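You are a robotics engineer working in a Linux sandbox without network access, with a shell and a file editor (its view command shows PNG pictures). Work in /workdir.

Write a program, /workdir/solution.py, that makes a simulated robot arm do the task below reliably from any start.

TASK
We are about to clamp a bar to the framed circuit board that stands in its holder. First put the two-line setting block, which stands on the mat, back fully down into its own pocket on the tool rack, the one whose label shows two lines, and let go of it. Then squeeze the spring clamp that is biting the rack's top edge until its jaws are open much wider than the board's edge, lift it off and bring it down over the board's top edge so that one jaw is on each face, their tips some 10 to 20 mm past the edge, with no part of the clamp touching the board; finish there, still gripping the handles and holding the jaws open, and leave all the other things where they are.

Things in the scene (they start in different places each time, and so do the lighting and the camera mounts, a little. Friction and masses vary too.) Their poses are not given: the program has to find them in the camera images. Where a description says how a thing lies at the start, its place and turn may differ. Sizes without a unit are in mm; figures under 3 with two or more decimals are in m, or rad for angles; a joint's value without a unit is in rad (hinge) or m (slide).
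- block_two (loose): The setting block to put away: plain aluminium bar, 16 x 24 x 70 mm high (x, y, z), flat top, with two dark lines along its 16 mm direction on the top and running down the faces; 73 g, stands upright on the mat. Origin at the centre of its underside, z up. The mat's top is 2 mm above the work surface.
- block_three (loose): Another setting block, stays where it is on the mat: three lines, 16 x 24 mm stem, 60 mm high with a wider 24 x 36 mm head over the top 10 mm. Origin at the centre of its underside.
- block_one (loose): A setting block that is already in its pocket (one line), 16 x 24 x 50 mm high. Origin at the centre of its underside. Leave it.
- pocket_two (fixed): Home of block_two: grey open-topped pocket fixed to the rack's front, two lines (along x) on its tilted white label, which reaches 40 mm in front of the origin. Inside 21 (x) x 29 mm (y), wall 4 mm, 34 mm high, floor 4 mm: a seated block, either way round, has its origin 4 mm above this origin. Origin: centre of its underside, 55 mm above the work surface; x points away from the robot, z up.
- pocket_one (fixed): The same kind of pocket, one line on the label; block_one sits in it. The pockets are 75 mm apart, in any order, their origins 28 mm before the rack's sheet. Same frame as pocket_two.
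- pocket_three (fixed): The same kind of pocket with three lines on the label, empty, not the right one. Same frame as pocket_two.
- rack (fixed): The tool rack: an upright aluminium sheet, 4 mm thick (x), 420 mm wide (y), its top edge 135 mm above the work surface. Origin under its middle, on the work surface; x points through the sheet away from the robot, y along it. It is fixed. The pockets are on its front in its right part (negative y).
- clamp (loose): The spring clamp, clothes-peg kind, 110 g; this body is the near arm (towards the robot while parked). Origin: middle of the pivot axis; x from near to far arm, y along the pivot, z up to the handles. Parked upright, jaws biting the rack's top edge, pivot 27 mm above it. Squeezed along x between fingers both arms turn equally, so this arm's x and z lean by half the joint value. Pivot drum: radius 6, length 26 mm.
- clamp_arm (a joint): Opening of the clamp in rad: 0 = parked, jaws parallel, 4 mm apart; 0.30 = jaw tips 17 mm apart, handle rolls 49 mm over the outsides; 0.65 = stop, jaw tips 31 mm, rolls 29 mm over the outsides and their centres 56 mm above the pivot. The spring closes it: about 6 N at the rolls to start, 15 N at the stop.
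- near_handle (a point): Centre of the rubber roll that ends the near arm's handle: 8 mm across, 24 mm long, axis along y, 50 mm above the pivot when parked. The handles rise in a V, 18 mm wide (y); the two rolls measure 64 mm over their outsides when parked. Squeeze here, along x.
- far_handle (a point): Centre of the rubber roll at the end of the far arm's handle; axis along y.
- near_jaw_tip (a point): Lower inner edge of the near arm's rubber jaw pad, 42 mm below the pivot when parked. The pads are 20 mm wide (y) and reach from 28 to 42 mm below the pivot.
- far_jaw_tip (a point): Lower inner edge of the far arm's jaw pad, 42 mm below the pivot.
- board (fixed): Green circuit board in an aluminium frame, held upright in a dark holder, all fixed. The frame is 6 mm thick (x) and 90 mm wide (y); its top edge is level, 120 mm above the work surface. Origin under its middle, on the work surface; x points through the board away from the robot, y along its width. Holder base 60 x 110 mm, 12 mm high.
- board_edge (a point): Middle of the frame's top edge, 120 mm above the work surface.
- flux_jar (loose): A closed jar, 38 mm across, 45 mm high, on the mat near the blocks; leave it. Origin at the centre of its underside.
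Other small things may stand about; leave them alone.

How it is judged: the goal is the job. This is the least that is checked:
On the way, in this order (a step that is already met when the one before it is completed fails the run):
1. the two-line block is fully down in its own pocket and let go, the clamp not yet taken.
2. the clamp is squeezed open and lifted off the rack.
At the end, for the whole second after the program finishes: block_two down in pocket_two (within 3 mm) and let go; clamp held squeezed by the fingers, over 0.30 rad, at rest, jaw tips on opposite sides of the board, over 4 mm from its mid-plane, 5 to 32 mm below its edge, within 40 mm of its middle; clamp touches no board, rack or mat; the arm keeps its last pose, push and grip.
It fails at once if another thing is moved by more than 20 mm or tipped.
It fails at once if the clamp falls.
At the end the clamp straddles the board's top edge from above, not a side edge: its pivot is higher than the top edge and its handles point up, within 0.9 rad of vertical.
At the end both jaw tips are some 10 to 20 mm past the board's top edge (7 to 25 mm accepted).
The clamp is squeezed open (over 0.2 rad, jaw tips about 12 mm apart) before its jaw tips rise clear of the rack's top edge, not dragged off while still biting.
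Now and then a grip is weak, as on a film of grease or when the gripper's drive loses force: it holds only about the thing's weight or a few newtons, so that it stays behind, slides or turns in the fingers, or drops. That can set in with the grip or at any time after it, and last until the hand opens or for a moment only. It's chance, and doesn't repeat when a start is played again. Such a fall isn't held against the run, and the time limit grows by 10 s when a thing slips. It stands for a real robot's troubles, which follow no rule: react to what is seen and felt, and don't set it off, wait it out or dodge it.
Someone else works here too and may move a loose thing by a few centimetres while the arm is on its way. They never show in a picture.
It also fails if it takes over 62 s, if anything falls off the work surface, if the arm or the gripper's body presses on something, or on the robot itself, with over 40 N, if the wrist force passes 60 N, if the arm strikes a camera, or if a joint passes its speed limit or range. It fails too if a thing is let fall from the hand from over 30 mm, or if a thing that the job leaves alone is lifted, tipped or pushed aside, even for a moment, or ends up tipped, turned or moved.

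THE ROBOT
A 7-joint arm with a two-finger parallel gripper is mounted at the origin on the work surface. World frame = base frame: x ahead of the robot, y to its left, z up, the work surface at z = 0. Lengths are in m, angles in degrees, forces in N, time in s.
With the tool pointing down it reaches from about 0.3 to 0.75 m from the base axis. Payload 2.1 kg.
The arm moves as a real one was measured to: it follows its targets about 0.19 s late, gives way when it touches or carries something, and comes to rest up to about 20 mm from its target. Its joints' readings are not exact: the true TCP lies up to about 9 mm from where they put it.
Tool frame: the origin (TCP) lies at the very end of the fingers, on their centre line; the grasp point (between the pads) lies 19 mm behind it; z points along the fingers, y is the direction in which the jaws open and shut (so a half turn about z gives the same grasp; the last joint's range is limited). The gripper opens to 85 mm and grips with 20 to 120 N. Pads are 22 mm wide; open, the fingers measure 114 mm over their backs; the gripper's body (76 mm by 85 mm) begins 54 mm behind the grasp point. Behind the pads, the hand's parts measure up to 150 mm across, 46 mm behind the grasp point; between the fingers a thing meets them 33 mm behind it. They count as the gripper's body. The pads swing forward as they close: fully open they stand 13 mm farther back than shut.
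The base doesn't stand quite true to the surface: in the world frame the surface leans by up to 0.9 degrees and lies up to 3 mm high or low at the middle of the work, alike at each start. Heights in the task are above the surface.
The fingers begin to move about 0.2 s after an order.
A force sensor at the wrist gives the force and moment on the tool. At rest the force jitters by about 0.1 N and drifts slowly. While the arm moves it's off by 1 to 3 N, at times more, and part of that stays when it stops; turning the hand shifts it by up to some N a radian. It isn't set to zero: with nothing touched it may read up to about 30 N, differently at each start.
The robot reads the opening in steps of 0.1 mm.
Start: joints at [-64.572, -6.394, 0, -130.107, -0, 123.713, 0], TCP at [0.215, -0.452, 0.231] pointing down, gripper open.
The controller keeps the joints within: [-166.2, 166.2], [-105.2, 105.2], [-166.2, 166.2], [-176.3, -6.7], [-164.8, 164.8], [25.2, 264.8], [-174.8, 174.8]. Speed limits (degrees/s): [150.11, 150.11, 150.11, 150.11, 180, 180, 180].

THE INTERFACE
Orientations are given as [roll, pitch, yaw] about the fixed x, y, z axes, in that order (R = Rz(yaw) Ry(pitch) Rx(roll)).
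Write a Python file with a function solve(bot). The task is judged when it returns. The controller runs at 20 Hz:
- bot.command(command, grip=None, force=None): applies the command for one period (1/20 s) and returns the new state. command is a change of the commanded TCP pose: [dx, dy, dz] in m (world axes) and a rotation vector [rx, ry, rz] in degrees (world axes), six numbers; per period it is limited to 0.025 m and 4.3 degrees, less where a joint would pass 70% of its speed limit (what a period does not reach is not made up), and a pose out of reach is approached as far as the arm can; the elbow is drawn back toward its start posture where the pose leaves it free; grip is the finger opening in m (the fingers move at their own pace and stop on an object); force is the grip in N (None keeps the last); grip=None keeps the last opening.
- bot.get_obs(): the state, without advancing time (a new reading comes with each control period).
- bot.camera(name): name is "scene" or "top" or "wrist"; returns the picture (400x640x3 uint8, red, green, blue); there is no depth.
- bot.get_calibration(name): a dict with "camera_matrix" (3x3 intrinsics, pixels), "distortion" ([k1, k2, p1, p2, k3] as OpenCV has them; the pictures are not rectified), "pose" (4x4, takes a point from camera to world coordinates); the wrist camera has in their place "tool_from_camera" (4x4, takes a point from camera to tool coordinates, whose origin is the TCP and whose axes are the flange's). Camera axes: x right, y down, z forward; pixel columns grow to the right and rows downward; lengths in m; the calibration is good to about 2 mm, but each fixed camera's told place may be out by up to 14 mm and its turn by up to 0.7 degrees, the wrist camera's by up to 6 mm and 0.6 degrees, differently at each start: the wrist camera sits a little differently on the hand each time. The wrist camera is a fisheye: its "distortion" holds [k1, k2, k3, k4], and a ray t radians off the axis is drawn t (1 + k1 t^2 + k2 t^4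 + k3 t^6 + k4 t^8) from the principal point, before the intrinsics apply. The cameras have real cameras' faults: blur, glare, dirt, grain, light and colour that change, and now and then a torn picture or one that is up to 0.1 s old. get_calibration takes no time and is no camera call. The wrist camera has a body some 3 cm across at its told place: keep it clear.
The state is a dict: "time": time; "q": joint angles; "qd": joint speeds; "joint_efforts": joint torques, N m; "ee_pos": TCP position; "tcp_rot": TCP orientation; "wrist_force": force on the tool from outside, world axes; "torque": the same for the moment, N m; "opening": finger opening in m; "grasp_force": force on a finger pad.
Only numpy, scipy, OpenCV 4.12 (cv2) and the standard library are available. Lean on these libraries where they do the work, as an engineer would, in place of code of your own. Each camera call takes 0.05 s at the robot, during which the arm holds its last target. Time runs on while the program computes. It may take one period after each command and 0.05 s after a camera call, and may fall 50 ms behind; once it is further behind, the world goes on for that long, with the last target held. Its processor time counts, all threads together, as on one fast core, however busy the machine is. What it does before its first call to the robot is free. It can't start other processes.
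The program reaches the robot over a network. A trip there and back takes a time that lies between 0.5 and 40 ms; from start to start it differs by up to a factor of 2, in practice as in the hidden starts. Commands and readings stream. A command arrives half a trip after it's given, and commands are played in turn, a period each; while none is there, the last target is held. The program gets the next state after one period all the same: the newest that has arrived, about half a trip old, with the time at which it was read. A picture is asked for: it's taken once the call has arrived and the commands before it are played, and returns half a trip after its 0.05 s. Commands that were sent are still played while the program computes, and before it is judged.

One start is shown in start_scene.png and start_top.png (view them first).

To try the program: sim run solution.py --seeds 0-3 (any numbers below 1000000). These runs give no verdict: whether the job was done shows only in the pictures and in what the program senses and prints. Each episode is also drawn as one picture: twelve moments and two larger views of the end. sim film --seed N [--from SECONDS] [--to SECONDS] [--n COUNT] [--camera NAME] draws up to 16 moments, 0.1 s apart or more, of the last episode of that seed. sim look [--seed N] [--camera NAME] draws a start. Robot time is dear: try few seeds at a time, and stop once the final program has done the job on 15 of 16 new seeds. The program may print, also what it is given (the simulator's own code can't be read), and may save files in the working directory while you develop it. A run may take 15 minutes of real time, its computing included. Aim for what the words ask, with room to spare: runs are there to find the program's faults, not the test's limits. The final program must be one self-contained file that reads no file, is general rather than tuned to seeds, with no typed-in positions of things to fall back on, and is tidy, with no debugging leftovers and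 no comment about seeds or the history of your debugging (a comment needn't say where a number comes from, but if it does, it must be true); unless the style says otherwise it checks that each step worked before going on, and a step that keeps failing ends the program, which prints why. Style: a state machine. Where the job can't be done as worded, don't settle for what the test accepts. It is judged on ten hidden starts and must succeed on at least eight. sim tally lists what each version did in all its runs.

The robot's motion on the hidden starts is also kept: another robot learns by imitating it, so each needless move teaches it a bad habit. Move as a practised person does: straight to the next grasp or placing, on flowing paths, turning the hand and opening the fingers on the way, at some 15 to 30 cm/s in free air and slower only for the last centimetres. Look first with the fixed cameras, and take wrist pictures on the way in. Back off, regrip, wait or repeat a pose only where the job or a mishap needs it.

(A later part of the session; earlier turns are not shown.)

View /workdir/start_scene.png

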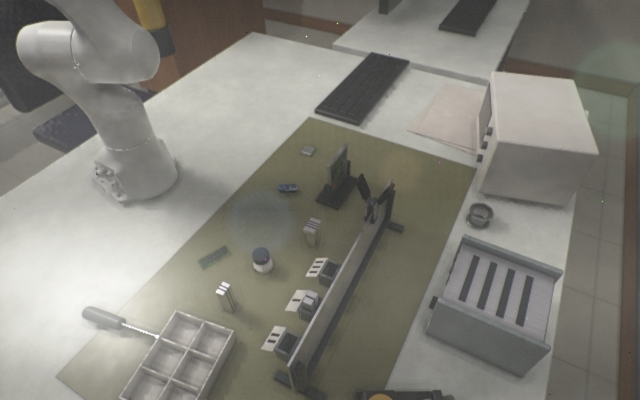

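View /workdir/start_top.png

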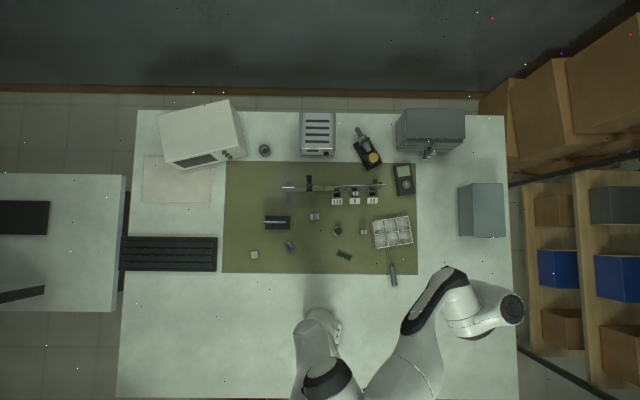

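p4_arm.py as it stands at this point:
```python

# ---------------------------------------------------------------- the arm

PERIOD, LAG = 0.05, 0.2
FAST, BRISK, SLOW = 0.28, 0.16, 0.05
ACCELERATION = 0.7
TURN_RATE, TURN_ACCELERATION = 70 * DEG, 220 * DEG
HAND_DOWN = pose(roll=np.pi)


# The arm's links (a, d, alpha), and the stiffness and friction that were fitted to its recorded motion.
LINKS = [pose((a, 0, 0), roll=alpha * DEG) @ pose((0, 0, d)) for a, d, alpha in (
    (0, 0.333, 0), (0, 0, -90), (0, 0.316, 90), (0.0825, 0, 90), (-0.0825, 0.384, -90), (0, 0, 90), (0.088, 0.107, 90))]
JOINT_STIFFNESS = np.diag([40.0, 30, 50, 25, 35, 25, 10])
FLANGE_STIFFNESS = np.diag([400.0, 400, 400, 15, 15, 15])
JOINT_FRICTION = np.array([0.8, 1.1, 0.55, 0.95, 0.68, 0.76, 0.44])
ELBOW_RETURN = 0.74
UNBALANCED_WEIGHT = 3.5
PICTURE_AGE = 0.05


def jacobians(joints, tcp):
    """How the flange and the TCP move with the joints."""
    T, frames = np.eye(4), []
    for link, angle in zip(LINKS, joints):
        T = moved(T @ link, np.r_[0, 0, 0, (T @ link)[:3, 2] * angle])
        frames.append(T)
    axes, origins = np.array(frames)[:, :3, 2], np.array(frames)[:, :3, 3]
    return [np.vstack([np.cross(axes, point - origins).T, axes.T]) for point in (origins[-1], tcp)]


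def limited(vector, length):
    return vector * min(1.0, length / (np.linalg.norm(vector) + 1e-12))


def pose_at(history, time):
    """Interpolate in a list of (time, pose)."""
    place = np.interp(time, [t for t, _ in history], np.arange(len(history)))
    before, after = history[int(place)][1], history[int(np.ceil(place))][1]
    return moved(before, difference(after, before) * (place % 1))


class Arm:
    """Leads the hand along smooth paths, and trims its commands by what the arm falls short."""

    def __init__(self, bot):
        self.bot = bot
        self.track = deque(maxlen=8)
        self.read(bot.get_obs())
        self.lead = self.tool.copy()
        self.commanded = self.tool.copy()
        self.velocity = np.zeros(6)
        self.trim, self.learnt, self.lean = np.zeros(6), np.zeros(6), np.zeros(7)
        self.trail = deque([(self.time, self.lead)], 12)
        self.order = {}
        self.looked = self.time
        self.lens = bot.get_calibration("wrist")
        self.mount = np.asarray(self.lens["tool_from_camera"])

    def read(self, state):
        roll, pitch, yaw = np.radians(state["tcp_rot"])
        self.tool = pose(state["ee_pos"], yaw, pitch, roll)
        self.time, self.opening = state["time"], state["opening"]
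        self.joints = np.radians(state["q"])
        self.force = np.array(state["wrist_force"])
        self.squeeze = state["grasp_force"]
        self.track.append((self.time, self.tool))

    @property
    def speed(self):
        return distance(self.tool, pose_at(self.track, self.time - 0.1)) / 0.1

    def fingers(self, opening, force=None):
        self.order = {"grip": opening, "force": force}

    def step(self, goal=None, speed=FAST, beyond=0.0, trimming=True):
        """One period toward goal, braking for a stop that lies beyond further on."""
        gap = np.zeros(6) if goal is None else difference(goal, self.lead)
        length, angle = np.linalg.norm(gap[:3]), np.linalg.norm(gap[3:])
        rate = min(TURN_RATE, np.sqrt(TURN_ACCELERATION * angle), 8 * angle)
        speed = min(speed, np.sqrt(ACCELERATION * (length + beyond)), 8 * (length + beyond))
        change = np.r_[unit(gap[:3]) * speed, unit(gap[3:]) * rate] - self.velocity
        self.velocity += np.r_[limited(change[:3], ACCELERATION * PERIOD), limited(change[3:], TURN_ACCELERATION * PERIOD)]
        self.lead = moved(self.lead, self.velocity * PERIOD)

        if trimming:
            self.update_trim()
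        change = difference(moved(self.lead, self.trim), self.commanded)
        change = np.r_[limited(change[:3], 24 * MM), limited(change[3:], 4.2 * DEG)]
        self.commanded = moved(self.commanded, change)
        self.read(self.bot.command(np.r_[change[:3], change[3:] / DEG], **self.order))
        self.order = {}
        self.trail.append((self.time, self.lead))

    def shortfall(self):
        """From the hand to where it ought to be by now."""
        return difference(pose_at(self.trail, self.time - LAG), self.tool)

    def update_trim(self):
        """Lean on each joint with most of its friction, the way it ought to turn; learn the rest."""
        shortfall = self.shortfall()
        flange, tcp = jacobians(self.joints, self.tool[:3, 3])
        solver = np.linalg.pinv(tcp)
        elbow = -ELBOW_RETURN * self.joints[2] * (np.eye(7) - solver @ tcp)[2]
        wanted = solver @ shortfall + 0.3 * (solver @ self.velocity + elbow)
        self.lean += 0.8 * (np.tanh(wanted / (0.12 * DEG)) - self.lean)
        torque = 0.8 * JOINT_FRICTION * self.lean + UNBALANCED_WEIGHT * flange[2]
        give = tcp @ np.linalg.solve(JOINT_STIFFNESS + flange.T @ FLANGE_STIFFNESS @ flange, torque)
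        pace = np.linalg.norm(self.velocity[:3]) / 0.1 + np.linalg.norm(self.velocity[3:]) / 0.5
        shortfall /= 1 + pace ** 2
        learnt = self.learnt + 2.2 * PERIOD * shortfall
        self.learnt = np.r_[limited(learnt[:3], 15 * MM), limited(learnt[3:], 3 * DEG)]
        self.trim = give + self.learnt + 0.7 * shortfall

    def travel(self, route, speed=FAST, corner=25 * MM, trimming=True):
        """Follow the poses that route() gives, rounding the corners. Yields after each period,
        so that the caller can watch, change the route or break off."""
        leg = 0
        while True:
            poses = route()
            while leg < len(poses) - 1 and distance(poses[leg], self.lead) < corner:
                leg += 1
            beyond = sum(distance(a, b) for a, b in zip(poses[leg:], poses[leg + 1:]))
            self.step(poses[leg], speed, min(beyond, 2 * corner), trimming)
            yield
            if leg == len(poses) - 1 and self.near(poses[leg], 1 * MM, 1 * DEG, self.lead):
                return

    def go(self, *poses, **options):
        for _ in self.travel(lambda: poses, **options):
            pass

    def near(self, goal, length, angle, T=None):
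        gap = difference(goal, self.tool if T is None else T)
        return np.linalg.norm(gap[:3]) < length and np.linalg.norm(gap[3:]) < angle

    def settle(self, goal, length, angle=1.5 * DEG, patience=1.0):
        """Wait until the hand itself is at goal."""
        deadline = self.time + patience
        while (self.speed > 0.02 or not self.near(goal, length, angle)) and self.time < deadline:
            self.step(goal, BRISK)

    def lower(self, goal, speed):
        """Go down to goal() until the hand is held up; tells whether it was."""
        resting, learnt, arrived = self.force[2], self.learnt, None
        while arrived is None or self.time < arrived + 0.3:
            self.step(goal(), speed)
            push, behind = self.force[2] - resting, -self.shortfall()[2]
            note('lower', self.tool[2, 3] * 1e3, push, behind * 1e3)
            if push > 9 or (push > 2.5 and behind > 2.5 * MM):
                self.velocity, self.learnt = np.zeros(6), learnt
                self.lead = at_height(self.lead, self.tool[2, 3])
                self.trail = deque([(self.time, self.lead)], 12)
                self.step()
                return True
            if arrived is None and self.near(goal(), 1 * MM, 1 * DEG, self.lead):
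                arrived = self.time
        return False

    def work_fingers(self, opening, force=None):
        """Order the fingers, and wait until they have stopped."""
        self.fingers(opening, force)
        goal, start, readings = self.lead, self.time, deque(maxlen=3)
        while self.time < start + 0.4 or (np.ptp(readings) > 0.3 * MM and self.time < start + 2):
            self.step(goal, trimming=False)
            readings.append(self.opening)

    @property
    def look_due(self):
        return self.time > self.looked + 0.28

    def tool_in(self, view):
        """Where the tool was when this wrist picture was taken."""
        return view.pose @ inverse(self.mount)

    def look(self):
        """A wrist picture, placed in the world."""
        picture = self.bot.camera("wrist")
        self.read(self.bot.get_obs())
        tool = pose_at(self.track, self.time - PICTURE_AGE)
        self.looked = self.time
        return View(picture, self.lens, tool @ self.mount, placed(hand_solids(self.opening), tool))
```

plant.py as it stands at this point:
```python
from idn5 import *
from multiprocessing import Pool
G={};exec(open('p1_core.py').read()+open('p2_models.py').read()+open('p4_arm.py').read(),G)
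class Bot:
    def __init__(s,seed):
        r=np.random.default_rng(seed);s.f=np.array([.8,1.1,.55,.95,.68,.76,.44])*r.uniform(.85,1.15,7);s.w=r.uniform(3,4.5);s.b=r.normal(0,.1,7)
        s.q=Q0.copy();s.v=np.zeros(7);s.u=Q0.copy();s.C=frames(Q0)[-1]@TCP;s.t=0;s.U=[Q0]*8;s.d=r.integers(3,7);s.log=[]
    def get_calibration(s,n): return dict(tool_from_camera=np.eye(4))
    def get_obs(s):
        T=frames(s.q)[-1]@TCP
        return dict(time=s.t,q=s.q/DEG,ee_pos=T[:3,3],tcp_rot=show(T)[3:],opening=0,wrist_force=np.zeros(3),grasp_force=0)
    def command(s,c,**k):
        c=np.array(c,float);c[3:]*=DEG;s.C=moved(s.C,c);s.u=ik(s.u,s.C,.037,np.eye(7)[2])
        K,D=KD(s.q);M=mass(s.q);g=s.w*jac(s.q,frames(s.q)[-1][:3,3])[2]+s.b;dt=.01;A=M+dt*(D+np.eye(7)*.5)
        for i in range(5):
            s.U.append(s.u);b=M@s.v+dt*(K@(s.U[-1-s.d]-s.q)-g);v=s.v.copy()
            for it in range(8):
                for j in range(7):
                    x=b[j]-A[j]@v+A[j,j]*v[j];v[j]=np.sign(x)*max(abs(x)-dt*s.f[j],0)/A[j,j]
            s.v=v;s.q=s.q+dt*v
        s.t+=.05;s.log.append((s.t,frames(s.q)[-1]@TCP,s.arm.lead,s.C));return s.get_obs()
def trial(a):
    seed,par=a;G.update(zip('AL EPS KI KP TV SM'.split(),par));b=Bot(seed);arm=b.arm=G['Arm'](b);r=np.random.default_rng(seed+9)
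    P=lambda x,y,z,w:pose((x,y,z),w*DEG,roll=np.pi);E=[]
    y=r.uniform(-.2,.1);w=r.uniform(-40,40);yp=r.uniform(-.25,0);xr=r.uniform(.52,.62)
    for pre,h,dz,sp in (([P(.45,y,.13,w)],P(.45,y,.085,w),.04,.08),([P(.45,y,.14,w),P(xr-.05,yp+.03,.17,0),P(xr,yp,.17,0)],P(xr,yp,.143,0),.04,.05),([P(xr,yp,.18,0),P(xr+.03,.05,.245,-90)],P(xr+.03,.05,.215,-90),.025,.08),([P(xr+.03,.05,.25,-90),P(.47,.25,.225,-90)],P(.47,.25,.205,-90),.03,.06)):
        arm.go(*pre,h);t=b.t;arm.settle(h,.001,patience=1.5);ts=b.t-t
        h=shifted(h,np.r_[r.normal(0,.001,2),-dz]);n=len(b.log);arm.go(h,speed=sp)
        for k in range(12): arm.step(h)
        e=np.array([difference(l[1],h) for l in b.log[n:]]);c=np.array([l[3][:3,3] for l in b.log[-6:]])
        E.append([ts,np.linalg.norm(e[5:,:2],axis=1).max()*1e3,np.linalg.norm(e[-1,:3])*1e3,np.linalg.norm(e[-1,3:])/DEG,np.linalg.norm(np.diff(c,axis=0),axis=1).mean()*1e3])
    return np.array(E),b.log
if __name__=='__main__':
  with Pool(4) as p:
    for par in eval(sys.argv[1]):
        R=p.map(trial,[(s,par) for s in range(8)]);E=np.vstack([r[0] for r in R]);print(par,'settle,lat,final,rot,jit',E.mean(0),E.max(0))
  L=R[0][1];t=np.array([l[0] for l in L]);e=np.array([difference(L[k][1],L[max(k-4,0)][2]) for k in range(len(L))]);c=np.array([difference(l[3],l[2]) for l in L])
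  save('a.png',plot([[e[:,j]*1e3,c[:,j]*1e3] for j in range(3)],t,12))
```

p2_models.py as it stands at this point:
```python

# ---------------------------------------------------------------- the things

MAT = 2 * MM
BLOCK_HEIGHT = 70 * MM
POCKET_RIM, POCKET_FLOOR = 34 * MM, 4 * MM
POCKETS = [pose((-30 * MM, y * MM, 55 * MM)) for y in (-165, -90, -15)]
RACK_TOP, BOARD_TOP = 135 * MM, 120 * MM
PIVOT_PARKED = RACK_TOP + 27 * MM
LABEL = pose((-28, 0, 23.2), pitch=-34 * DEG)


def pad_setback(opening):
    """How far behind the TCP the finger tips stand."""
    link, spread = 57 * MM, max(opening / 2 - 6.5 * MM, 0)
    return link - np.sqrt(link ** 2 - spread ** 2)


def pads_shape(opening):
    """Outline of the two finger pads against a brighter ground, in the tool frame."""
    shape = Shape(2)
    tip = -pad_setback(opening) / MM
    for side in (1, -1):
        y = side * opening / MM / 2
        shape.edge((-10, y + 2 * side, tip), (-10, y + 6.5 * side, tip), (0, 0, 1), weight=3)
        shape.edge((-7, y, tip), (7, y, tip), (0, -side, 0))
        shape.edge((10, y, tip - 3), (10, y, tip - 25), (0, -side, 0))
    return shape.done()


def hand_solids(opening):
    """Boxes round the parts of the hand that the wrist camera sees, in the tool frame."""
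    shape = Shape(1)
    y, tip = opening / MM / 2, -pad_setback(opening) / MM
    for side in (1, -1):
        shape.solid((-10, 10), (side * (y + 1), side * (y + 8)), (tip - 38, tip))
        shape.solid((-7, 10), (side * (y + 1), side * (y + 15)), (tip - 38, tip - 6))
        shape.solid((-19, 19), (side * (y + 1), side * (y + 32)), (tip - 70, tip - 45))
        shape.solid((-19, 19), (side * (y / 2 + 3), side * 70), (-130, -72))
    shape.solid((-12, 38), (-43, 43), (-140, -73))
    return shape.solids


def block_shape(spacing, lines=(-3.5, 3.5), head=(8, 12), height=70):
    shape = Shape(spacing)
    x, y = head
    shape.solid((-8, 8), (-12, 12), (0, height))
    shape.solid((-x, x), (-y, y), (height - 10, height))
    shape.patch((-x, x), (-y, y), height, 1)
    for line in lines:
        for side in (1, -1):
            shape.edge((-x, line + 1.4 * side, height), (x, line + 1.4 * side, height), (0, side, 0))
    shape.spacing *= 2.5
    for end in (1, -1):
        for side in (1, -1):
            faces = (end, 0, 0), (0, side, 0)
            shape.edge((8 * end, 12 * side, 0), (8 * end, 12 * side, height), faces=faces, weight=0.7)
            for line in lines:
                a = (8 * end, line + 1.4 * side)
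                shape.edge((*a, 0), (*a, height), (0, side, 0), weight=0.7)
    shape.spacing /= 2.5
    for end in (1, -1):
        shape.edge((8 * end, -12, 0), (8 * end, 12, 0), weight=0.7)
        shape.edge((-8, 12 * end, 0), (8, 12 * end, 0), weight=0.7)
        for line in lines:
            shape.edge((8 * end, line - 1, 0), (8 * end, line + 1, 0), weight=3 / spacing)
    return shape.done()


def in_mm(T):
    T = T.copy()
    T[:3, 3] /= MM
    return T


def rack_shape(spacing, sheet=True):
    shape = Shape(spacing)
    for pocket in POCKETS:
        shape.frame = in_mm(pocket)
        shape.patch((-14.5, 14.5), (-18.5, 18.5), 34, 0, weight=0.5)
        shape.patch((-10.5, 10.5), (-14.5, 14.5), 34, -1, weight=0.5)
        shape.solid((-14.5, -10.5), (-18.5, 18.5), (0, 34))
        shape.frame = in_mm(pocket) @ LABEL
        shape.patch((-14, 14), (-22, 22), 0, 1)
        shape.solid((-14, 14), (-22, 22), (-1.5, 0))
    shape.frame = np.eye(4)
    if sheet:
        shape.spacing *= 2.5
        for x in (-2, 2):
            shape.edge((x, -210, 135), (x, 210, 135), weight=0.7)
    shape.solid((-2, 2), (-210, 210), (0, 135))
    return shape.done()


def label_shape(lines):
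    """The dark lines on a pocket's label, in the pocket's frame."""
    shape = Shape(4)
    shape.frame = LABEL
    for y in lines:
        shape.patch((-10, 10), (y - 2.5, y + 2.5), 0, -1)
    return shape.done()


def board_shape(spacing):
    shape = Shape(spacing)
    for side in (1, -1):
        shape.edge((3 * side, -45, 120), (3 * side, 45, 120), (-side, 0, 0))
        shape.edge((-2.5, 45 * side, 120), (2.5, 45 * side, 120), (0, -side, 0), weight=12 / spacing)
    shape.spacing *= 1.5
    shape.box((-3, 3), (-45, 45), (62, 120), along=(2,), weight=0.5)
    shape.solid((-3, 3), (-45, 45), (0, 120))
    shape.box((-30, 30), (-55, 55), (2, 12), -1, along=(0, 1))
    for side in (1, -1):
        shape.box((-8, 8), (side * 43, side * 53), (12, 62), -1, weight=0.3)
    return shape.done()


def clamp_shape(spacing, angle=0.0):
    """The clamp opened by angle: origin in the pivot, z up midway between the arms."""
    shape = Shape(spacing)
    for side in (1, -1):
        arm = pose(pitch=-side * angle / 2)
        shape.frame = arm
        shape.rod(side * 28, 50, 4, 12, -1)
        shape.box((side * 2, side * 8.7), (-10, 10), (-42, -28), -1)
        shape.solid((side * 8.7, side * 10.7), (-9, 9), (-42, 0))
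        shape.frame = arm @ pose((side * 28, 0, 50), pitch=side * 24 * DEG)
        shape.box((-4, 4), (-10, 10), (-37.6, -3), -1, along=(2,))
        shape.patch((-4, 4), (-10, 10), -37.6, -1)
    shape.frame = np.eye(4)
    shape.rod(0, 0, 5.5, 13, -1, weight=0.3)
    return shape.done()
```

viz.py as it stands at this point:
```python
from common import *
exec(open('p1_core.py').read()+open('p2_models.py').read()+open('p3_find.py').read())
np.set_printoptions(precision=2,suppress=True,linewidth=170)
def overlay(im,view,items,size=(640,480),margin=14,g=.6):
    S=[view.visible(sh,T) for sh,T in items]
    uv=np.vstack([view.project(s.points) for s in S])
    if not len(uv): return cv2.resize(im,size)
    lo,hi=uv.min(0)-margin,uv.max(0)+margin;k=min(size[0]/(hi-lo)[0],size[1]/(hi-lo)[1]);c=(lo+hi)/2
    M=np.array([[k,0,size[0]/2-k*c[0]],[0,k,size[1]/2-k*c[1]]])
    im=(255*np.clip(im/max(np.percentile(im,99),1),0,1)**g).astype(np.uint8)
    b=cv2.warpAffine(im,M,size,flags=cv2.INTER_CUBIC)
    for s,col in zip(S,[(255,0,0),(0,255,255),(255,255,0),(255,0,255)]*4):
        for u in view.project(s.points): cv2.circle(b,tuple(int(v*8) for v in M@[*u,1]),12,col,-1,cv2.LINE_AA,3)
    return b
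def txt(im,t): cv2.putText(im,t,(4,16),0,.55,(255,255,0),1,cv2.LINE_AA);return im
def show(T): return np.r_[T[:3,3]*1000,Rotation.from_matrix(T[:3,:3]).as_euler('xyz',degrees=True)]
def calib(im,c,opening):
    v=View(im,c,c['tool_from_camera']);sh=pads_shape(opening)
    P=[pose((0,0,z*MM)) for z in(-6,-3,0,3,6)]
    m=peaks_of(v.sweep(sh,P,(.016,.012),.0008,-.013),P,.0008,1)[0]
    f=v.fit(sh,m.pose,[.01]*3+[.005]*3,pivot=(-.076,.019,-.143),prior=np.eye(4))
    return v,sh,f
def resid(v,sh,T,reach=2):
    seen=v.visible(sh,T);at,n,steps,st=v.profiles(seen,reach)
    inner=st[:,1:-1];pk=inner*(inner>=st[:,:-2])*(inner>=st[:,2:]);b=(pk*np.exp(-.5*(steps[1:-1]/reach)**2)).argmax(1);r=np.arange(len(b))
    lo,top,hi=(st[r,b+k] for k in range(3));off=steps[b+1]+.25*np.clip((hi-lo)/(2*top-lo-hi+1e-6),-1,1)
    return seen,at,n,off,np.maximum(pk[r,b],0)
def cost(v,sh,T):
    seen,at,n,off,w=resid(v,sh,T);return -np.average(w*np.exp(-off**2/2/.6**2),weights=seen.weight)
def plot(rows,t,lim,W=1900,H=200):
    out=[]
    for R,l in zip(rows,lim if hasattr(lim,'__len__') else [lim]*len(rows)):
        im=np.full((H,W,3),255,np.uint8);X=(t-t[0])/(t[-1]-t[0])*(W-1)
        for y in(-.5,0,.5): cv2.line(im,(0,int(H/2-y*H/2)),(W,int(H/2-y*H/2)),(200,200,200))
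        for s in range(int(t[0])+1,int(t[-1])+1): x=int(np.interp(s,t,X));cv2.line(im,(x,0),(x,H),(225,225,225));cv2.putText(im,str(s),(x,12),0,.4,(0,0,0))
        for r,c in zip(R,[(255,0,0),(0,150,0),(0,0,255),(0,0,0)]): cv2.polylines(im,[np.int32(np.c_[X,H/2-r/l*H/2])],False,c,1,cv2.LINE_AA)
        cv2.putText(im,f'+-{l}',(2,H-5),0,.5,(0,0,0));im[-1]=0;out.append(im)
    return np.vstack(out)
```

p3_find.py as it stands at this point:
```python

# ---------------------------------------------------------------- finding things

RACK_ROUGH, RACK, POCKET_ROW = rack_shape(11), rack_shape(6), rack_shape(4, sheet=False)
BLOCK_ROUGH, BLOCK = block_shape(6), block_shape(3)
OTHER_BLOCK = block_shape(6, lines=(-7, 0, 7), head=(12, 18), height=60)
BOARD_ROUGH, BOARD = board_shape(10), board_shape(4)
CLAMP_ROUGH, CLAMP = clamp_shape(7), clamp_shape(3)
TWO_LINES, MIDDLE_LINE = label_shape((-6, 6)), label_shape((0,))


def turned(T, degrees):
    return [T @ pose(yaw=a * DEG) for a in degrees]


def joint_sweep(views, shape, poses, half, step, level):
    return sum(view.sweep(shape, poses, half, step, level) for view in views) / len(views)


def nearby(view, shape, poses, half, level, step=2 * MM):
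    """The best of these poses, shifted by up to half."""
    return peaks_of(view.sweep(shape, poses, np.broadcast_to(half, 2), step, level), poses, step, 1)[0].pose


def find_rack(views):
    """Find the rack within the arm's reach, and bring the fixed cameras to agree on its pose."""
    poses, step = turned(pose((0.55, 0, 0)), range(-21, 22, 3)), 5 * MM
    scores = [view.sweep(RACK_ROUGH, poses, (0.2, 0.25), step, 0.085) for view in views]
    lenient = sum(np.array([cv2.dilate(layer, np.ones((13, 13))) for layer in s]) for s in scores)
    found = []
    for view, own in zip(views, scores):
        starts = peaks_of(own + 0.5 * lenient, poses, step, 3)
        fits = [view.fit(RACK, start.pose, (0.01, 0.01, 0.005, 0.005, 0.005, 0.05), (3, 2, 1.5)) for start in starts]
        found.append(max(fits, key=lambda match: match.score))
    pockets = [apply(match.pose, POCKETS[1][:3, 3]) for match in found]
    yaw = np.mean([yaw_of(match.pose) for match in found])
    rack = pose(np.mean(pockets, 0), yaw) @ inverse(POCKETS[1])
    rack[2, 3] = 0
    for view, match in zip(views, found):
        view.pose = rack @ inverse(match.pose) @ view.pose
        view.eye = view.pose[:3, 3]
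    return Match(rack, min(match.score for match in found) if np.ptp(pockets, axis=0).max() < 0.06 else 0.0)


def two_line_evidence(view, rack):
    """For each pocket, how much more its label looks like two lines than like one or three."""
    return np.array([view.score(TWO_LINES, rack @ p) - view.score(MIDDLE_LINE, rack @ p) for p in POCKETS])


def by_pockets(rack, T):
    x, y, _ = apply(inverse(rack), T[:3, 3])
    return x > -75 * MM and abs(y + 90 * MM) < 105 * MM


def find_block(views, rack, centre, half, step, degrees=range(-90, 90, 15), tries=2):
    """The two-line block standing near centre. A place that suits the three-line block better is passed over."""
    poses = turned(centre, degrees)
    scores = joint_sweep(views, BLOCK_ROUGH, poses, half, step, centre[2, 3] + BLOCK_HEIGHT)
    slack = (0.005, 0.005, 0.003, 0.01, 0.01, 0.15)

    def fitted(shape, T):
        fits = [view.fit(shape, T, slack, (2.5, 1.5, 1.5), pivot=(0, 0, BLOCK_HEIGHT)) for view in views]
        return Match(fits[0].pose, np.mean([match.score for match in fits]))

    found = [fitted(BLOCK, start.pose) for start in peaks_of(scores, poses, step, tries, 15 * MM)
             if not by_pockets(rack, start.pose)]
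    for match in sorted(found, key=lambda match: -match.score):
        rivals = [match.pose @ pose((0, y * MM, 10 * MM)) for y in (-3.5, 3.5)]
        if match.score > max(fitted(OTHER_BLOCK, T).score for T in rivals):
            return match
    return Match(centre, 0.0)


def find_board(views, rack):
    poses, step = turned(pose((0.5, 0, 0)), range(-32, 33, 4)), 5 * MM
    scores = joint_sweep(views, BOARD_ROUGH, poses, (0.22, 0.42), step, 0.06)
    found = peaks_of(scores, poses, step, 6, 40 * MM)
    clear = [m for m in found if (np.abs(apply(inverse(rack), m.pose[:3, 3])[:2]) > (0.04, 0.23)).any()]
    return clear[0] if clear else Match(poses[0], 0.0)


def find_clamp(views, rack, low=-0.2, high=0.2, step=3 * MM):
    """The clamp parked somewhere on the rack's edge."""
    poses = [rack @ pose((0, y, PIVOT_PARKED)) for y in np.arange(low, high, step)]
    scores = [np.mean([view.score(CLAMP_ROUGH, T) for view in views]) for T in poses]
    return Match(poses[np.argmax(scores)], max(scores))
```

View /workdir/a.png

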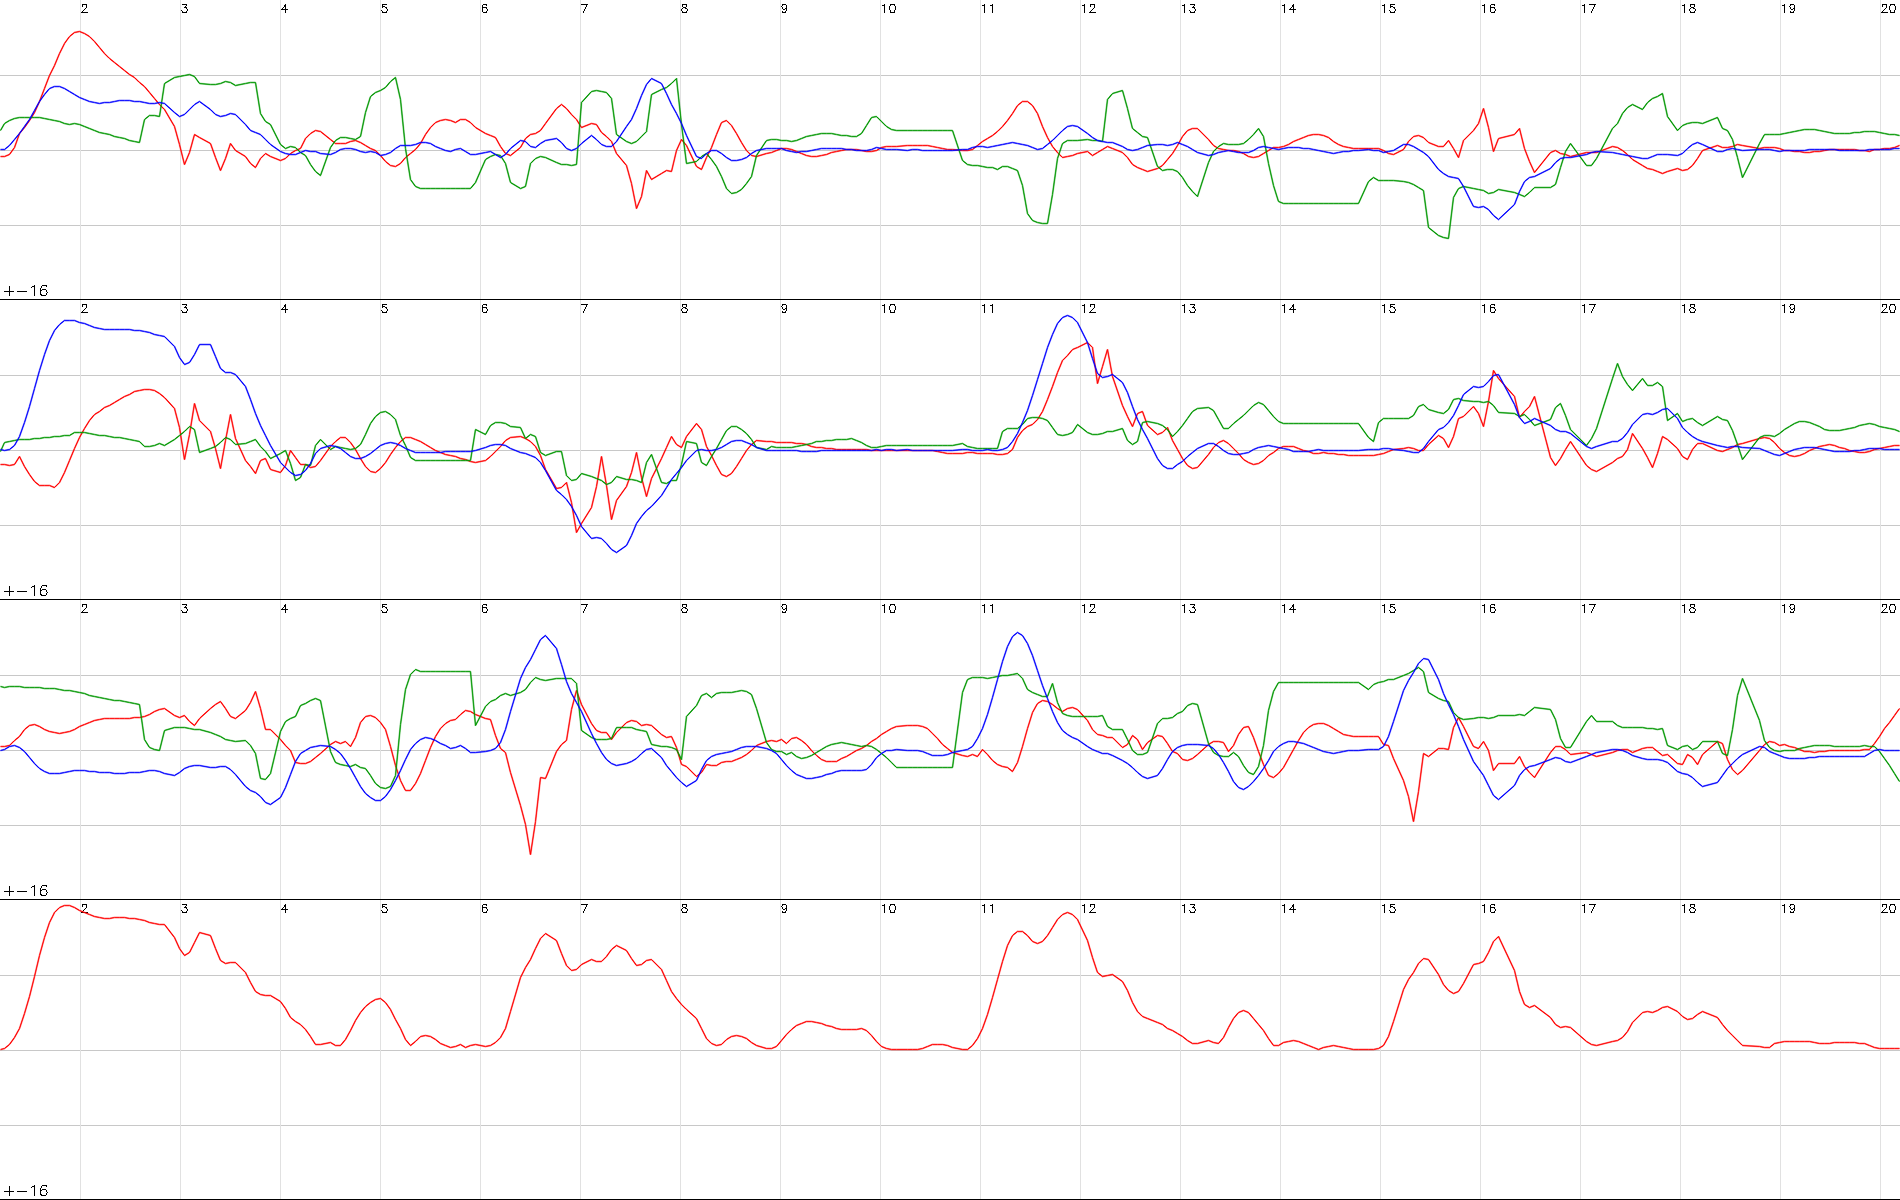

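```bash
cd /workdir; python3 - <<'E'
s=open('p4_arm.py').read()
s=s.replace('''        self.velocity += np.r_[limited(change[:3], ACCELERATION * PERIOD), limited(change[3:], TURN_ACCELERATION * PERIOD)]
''','''        change = np.r_[limited(change[:3], ACCELERATION * PERIOD), limited(change[3:], TURN_ACCELERATION * PERIOD)]
        self.velocity += change
        self.surge += 0.6 * (change[:3] / PERIOD - self.surge)
''').replace("        self.velocity = np.zeros(6)\n","        self.velocity, self.surge = np.zeros(6), np.zeros(3)\n")
s=s.replace("give + self.learnt + 0.7 * shortfall","give + self.learnt + 0.7 * shortfall + np.r_[0.012 * self.surge, 0, 0, 0]")
open('p4_arm.py','w').write(s)
s=open('plant.py').read()
s=s.replace("G={};exec(open('p1_core.py').read()+open('p2_models.py').read()+open('p4_arm.py').read(),G)","""src=open('p4_arm.py').read().replace('0.012 * self.surge','FF*self.surge').replace('0.7 * shortfall','KP*shortfall').replace('8 * (length','TAIL*(length').replace('0.8 * JOINT','AL*JOINT').replace('0.12 * DEG','EPS*DEG').replace('2.2 * PERIOD','KI*PERIOD')
G={};exec(open('p1_core.py').read()+open('p2_models.py').read()+src,G)""")
s=s.replace("'AL EPS KI KP TV SM'","'FF KP TAIL AL EPS KI LAG'")
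s=s.replace("E.append([ts,","E.append([ts,-e[:,2].min()*1e3,np.linalg.norm(e[-9:,:3],axis=1).mean()*1e3,").replace("'settle,lat","'settle,over,rms,lat")
open('plant.py','w').write(s)
E
python3 plant.py "[(0,.7,8,.8,.12,2.2,.2),(.012,.7,8,.8,.12,2.2,.2),(.02,.7,8,.8,.12,2.2,.2),(.012,.7,5,.8,.12,2.2,.2),(.012,.3,5,.8,.12,2.2,.2),(.012,.3,5,.7,.2,2.2,.2),(.012,.3,5,.8,.12,2.2,.17),(.012,.3,5,.8,.12,1.2,.17),(.008,.5,5,.8,.12,1.5,.18),(.008,.5,4,.8,.12,1.5,.18)]"
cat > t7.py <<'E'
from viz import *
from scipy.optimize import least_squares
src=open('t3.py').read();exec(src[src.index('class S2'):src.index('def rack')])
V=[];T=[];Z=[];IM=[]
for s in [0,1,2,3]+list(range(5,16)):
    L=pickle.load(open(f'd/run_{s}.pkl','rb'));N=L['notes'];k=[i for i,n in enumerate(N) if n[1]=='pre'][0];e=[i for i,n in enumerate(N) if n[1]=='end'][0]
    ih=[n for n in N[:k] if n[1]=='inhand'][-1];ov=ih[3];_,o,im=L['ims'][ov['im']]
    z=N[e-1][2][0][2]+N[e][2][0][2]-4
    V.append(View(im,L['cal']['wrist'],L['mount'],hand_solids(o['opening'])));h=ih[2][0];T.append(pose(h[:3]*MM,*(h[3:][::-1]*DEG)));Z.append(z*MM);IM.append(im);print(s,h,round(z,1))
def mk(p):
    c,w,r,bx,by,top=p;s=S2(1);s.n=7;s.patch((-8-bx,8+bx),(-12-by,12+by),70,0);s.solid((-8,8),(-12,12),(0,70))
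    for a in(1,-1):
        s.edge((-8,a*(12+by),0),(-8,a*(12+by),70))
        for b in (1,-1):
            y=a*c+b*w;s.edge((-8,y,70+top),(8,y,70+top),(0,b,0));s.edge((-8-r,y,0),(-8-r,y,70),(0,b,0))
    s.edge((-8,-12,0),(-8,12,0))
    return s.done()
p0=np.array([3.5,1.4,0,0,0,0.]);p=p0.copy();sc=[MM]*3+[.01]*3
for it in range(6):
    obs=[];sh=mk(p)
    for v,t in zip(V,T):
        seen,a,n,off,w=resid(v,sh,t,2.5 if it<3 else 1.5)
        loc=apply(inverse(t),seen.points);idx=np.linalg.norm(loc[:,None]-sh.points,axis=2).argmin(1)
        obs.append((idx,a+n*off[:,None],n,w*np.sqrt(seen.weight)))
    def r(x):
        P=mk(x[:6]).points;TT=[t@moved(np.eye(4),d*sc) for t,d in zip(T,x[6:].reshape(-1,6))]
        return np.concatenate([np.r_[dot(v.project(apply(t,P[i]))-u,n)*w,(t[2,3]-z)*1e3*.6] for v,t,z,(i,u,n,w) in zip(V,TT,Z,obs)]+[(x[:6]-p0)*.5,x[6:]*.3])
    x=least_squares(r,np.r_[p,np.zeros(6*len(V))],loss='cauchy',f_scale=.7,max_nfev=4).x
    T=[t@moved(np.eye(4),d*sc) for t,d in zip(T,x[6:].reshape(-1,6))];p=x[:6]
print(p)
for t,z in zip(T,Z): print(show(t),round(z*1e3,1))
save('a.png',tile([overlay(im,v,[(mk(p),t)],(400,460),5,.5) for im,v,t in zip(IM,V,T)],5))
E
python3 t7.py
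```

View /workdir/a.png

```text
(0, 0.7, 8, 0.8, 0.12, 2.2, 0.2) settle,over,rms,lat,final,rot,jit [ 0.55 -0.64  0.96  1.63  0.79  0.1   0.22] [1.4  0.27 1.64 3.53 1.46 0.2  0.34]
(0.012, 0.7, 8, 0.8, 0.12, 2.2, 0.2) settle,over,rms,lat,final,rot,jit [0.81 0.67 1.05 1.52 0.53 0.11 0.52] [1.5  2.11 1.39 3.16 1.27 0.26 0.98]
(0.02, 0.7, 8, 0.8, 0.12, 2.2, 0.2) settle,over,rms,lat,final,rot,jit [0.96 1.76 1.59 1.64 0.7  0.11 1.05] [1.5  3.35 2.23 3.07 1.46 0.22 1.66]
(0.012, 0.7, 5, 0.8, 0.12, 2.2, 0.2) settle,over,rms,lat,final,rot,jit [ 0.56 -0.37  0.84  1.38  0.74  0.09  0.27] [1.35 1.18 1.4  2.43 1.31 0.19 0.58]
(0.012, 0.3, 5, 0.8, 0.12, 2.2, 0.2) settle,over,rms,lat,final,rot,jit [ 0.6  -0.8   1.03  1.37  0.95  0.08  0.2 ] [1.5  0.07 1.6  2.66 1.46 0.15 0.24]
(0.012, 0.3, 5, 0.7, 0.2, 2.2, 0.2) settle,over,rms,lat,final,rot,jit [ 0.7  -0.96  1.27  1.46  1.13  0.12  0.18] [ 1.5  -0.18  2.04  3.05  1.87  0.23  0.23]
(0.012, 0.3, 5, 0.8, 0.12, 2.2, 0.17) settle,over,rms,lat,final,rot,jit [ 0.58 -0.55  0.85  1.28  0.83  0.09  0.18] [1.5  0.59 1.34 2.57 1.26 0.16 0.21]
(0.012, 0.3, 5, 0.8, 0.12, 1.2, 0.17) settle,over,rms,lat,final,rot,jit [ 0.67 -0.84  1.05  1.15  1.    0.1   0.15] [1.5  0.13 1.58 2.11 1.51 0.27 0.17]
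(0.008, 0.5, 5, 0.8, 0.12, 1.5, 0.18) settle,over,rms,lat,final,rot,jit [ 0.54 -0.92  1.14  1.26  0.98  0.09  0.16] [ 1.5  -0.33  1.63  2.47  1.36  0.2   0.2 ]
(0.008, 0.5, 4, 0.8, 0.12, 1.5, 0.18) settle,over,rms,lat,final,rot,jit [ 0.52 -0.88  1.36  1.16  0.95  0.09  0.19] [ 1.5  -0.46  1.65  2.09  1.15  0.2   0.31]
0 [  1.41  -0.29  43.39 179.92   0.95  -0.01] 41.8
1 [ -2.15  -0.53  50.68 179.85   0.6   -0.03] 45.4
2 [  -1.42   -0.57   47.76 -179.97    0.31    0.01] 45.1
3 [ -1.73  -0.3   47.62 179.93   0.56   0.  ] 46.0
5 [ -1.57  -0.53  47.79 179.95   0.58   0.01] 42.5
6 [ -3.1   -0.34  47.34 179.95   0.28   0.01] 45.3
7 [ -2.15  -0.42  46.72 179.96   0.1    0.  ] 43.5
8 [  -2.53   -0.61   46.73 -179.96   -0.01    0.01] 43.6
9 [   2.44   -0.52   43.2  -180.      0.19   -0.  ] 41.0
10 [ -2.2   -0.32  47.15 179.93  -0.11   0.  ] 44.6
11 [  -2.02   -0.66   47.72 -179.98    0.09    0.01] 45.1
12 [ -2.05  -0.33  46.48 179.95  -0.22   0.01] 44.7
13 [  1.    -0.6   43.32 179.95   0.19   0.  ] 40.4
14 [ -1.91  -0.23  47.25 179.93  -0.22   0.  ] 46.1
15 [ -2.19  -0.64  48.3  179.97   0.1    0.01] 44.5
[ 3.22  1.36  0.44 -0.11 -0.32  1.52]
[  0.99   0.38  41.96 179.71   1.41  -0.63] 41.8
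[ -4.22   0.16  44.98 179.96   0.55  -0.04] 45.4
[  -2.27   -0.35   45.38 -179.65    0.72    0.08] 45.1
[ -2.12   0.59  46.36 179.54   0.86   0.53] 46.0
[  -2.96    0.34   43.29 -179.92    1.15    0.49] 42.5
[  -3.81   -0.04   45.28 -179.89    0.65   -0.14] 45.3
[  -3.13    0.1    44.03 -179.97    0.6     0.1 ] 43.5
[  -3.42   -0.44   43.87 -179.57    0.67    0.17] 43.6
[   1.6    -0.16   40.93 -179.73    0.71    0.06] 41.0
[ -3.12   0.37  44.35 179.72   0.21  -0.02] 44.6
[  -2.92   -0.42   45.2  -179.6     0.5     0.16] 45.1
[ -2.82   0.2   44.2  179.89   0.12   0.34] 44.7
[  -0.01   -0.06   40.7  -179.86    0.82    0.09] 40.4
[ -2.54   0.47  45.54 179.66  -0.14   0.14] 46.1
[  -3.33   -0.15   44.64 -179.93    0.88    0.27] 44.5
```

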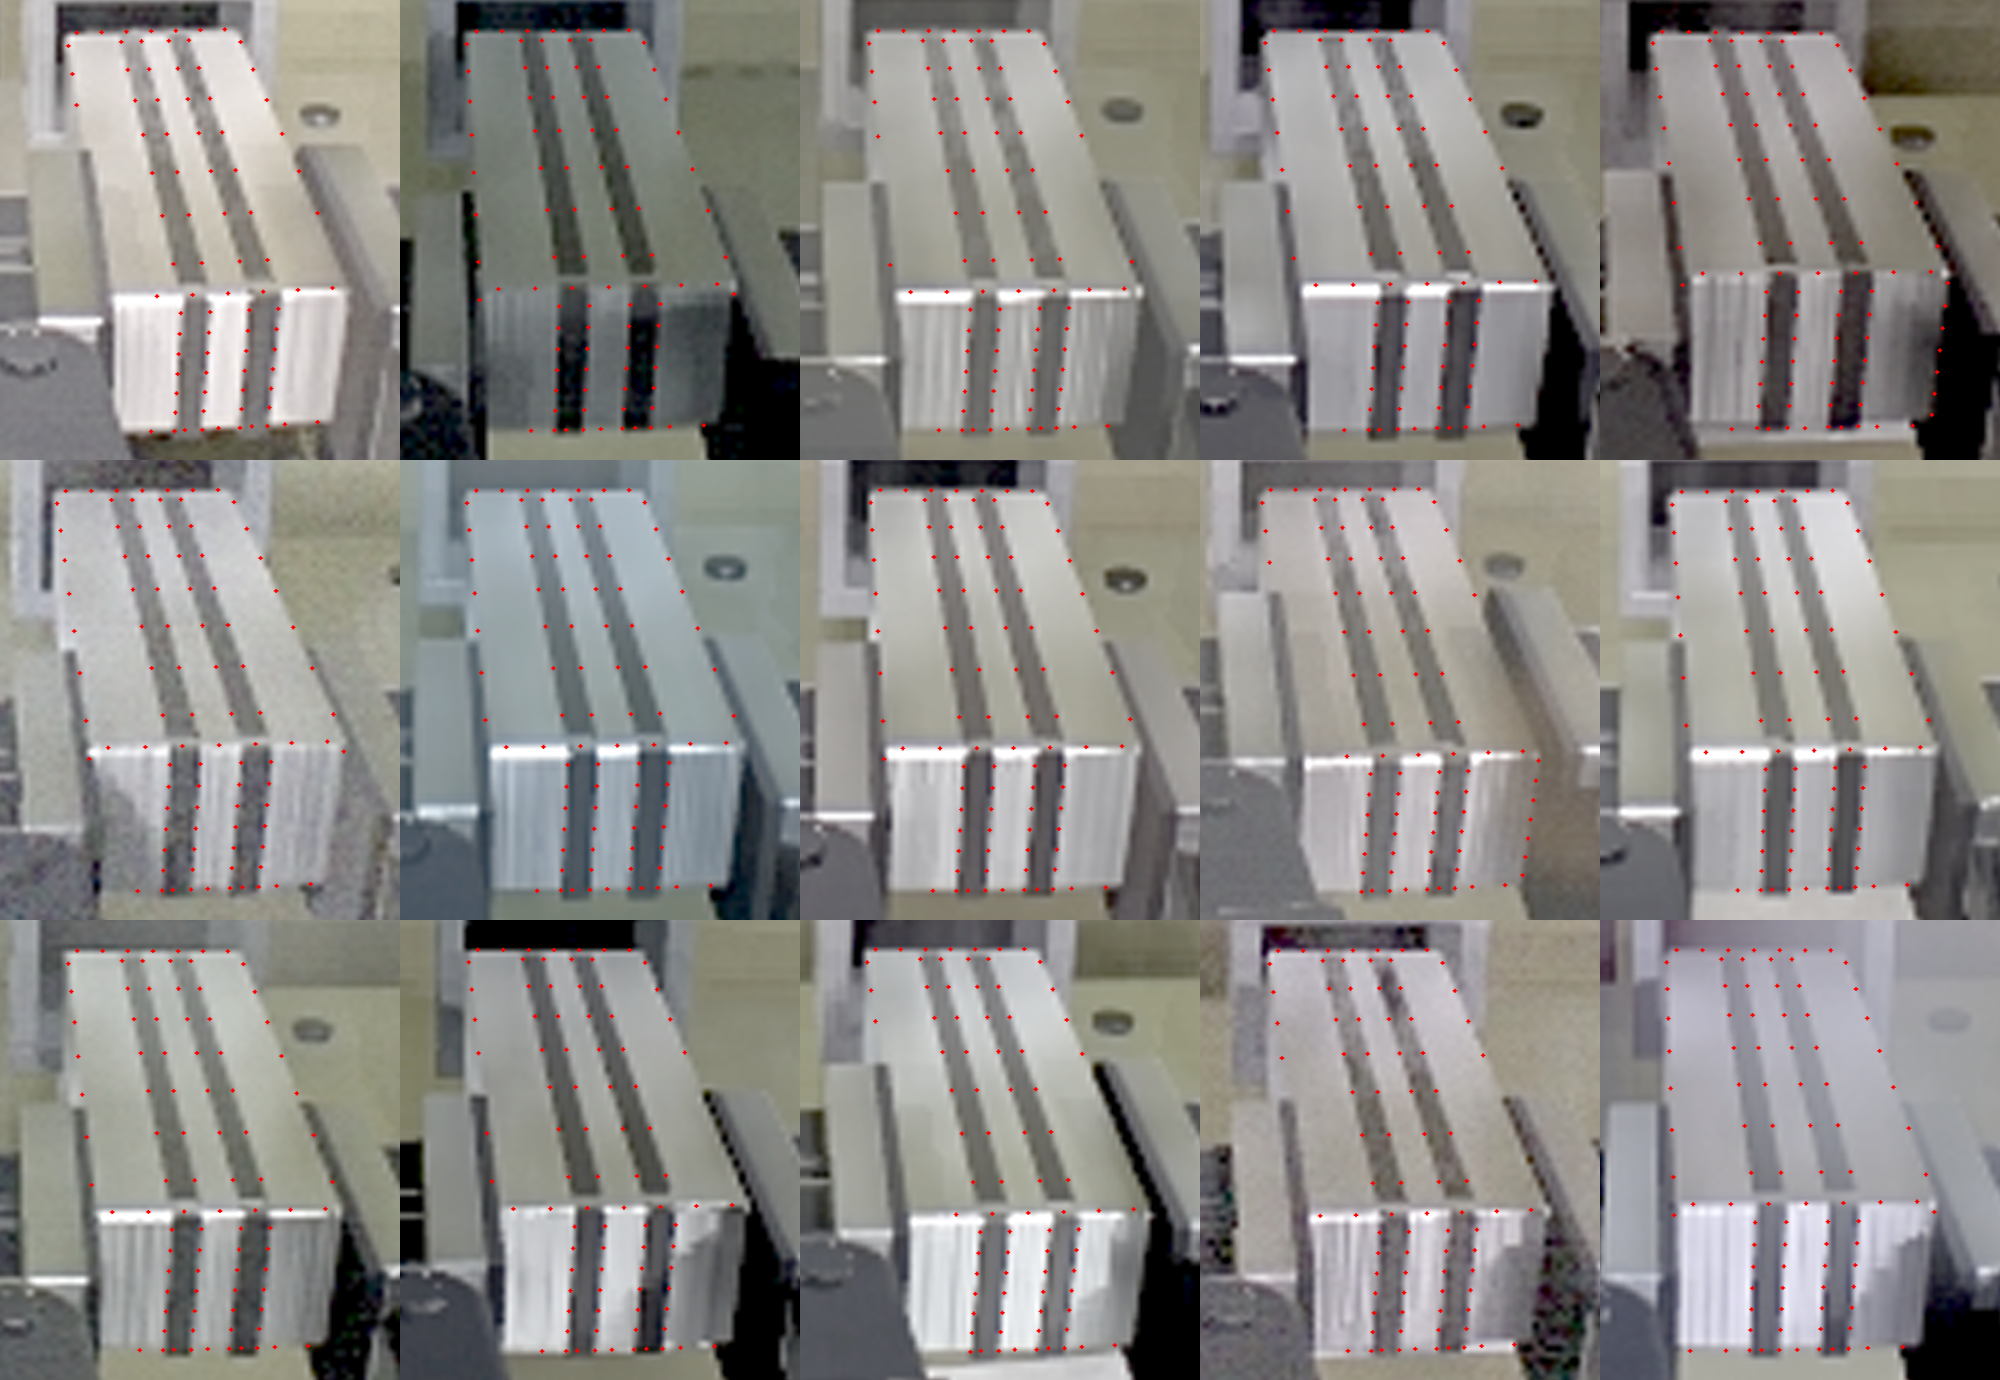

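```bash
cd /workdir; python3 - <<'E'
s=open('p2_models.py').read()
s=s.replace("lines=(-3.5, 3.5)","lines=(-3.25, 3.25)").replace("1.4 * side","1.35 * side")
s=s.replace("shape.edge((-x, line + 1.35 * side, height), (x, line + 1.35 * side, height), (0, side, 0))","shape.edge((-x, line + 1.35 * side, height + 0.8), (x, line + 1.35 * side, height + 0.8), (0, side, 0))")
s=s.replace("a = (8 * end, line","a = (8.4 * end, line")
open('p2_models.py','w').write(s)
s=open('p3_find.py').read().replace("(-7, 0, 7)","(-6.5, 0, 6.5)").replace("(-3.5, 3.5)","(-3.25, 3.25)");open('p3_find.py','w').write(s)
s=open('p4_arm.py').read().replace("0.7 * shortfall","0.35 * shortfall").replace("8 * (length","5 * (length").replace("0.05, 0.2\n","0.05, 0.19\n");open('p4_arm.py','w').write(s)
E
cat > t8.py <<'E'
from viz import *
R=[]
for s in [0,1,2,3]+list(range(5,16)):
    L=pickle.load(open(f'd/run_{s}.pkl','rb'));N=L['notes'];tr=[n for n in N if n[1]=='touch'][0][2][0];d=tr[0][tr[1]>1.5][0]
    rel=[n for n in N if n[1]=='rel'][0];o=min(L['obs'],key=lambda o:abs(o['time']-rel[0]));zc=o['ee_pos'][2]*1e3-d-6
    h0=[n for n in N if n[1]=='held0'][-1][2][0][2];h=[n for n in N if n[1]=='inhand'][-1][2][0][2]
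    B=[n for n in N if n[1]=='board'];b=[n[2][3][2] for n in B[-3:]]
    ex=[]
    for n in B[-2:]:
        ov=n[3];_,ob,im=L['ims'][ov['im']];v=View(im,L['cal']['wrist'],ov['pose'],ov['blockers'])
        top=Shape(3);top.patch((-3,3),(-45,45),120,1)
        for y in(1,-1):
            for k in range(3): top.edge((-2,45*y,120),(2,45*y,120),(0,-y,0))
        top.done();base=Shape(4);base.box((-30,30),(-55,55),(2,12),-1,along=(0,1));base.solid((-3,3),(-45,45),(0,120));base.solid((-8,8),(-53,53),(0,62));base.done()
        for sh in(top,base): ex.append(apply(v.fit(sh,ov['T'],[.01,.01,.01,0,0,.02],(3,2,1.5),pivot=(0,0,.12)).pose,(0,0,.12))[2]*1e3)
    R.append([h0,h,*(np.array(b+ex)-(zc-h)),b[1]-(zc-h0)]);print(s,np.array(R[-1]))
print('h0 h | board errs: prev hover final | hover top, base, final top, base | hover w h0');print(np.mean(R,0),np.std(R,0),sep='\n')
E
python3 t8.py
```

```text
0 [37.73 39.6  -1.36 -1.46 -3.41 -0.65 -4.41 -1.   -4.04 -3.32]
1 [36.47 42.56  1.76  0.91  1.59  0.75  2.78  0.17  4.97 -5.18]
2 [37.14 43.78  3.75  1.53  1.48  1.65 -1.88  4.34 -0.91 -5.11]
3 [38.5  39.8  -2.69 -3.32 -6.95 -3.16 -6.78 -4.87 -7.31 -4.62]
5 [37.43 37.23 -5.08 -4.21 -2.73 -5.76 -3.   -5.51 -2.37 -4.02]
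6 [37.31 37.64 -4.19 -3.19 -1.78 -3.75 -1.29 -3.48  0.12 -3.52]
7 [38.25 40.15 -2.53 -1.39 -4.2  -1.18 -7.93 -2.4  -4.56 -3.28]
8 [38.   39.18 -3.4  -2.63 -4.47 -2.56 -6.19 -1.82 -5.35 -3.82]
9 [37.72 37.99 -1.08 -2.52 -0.72 -2.77 -1.83 -1.41 -0.56 -2.79]
10 [37.54 39.58 -1.14 -0.79  0.18 -0.45 -3.74  0.33 -3.11 -2.83]
11 [38.26 42.46  0.49  0.11 -0.14  0.71 -2.    0.82 -4.43 -4.09]
12 [38.04 37.15 -3.3  -3.62 -3.14 -4.07 -2.56 -6.22 -2.36 -2.73]
13 [37.86 38.7  -2.13 -1.63 -0.04 -1.66 -3.59 -0.51 -0.69 -2.47]
14 [36.87 38.72 -2.75 -1.8  -1.28 -1.52 -6.1  -1.85 -1.82 -3.65]
15 [36.64 36.81 -3.38 -4.77 -2.97 -6.06 -2.81 -3.57 -0.29 -4.95]
h0 h | board errs: prev hover final | hover top, base, final top, base | hover w h0
[37.58 39.42 -1.8  -1.92 -1.91 -2.03 -3.42 -1.8  -2.18 -3.76]
[0.59 2.03 2.25 1.76 2.3  2.22 2.57 2.64 2.81 0.87]
```

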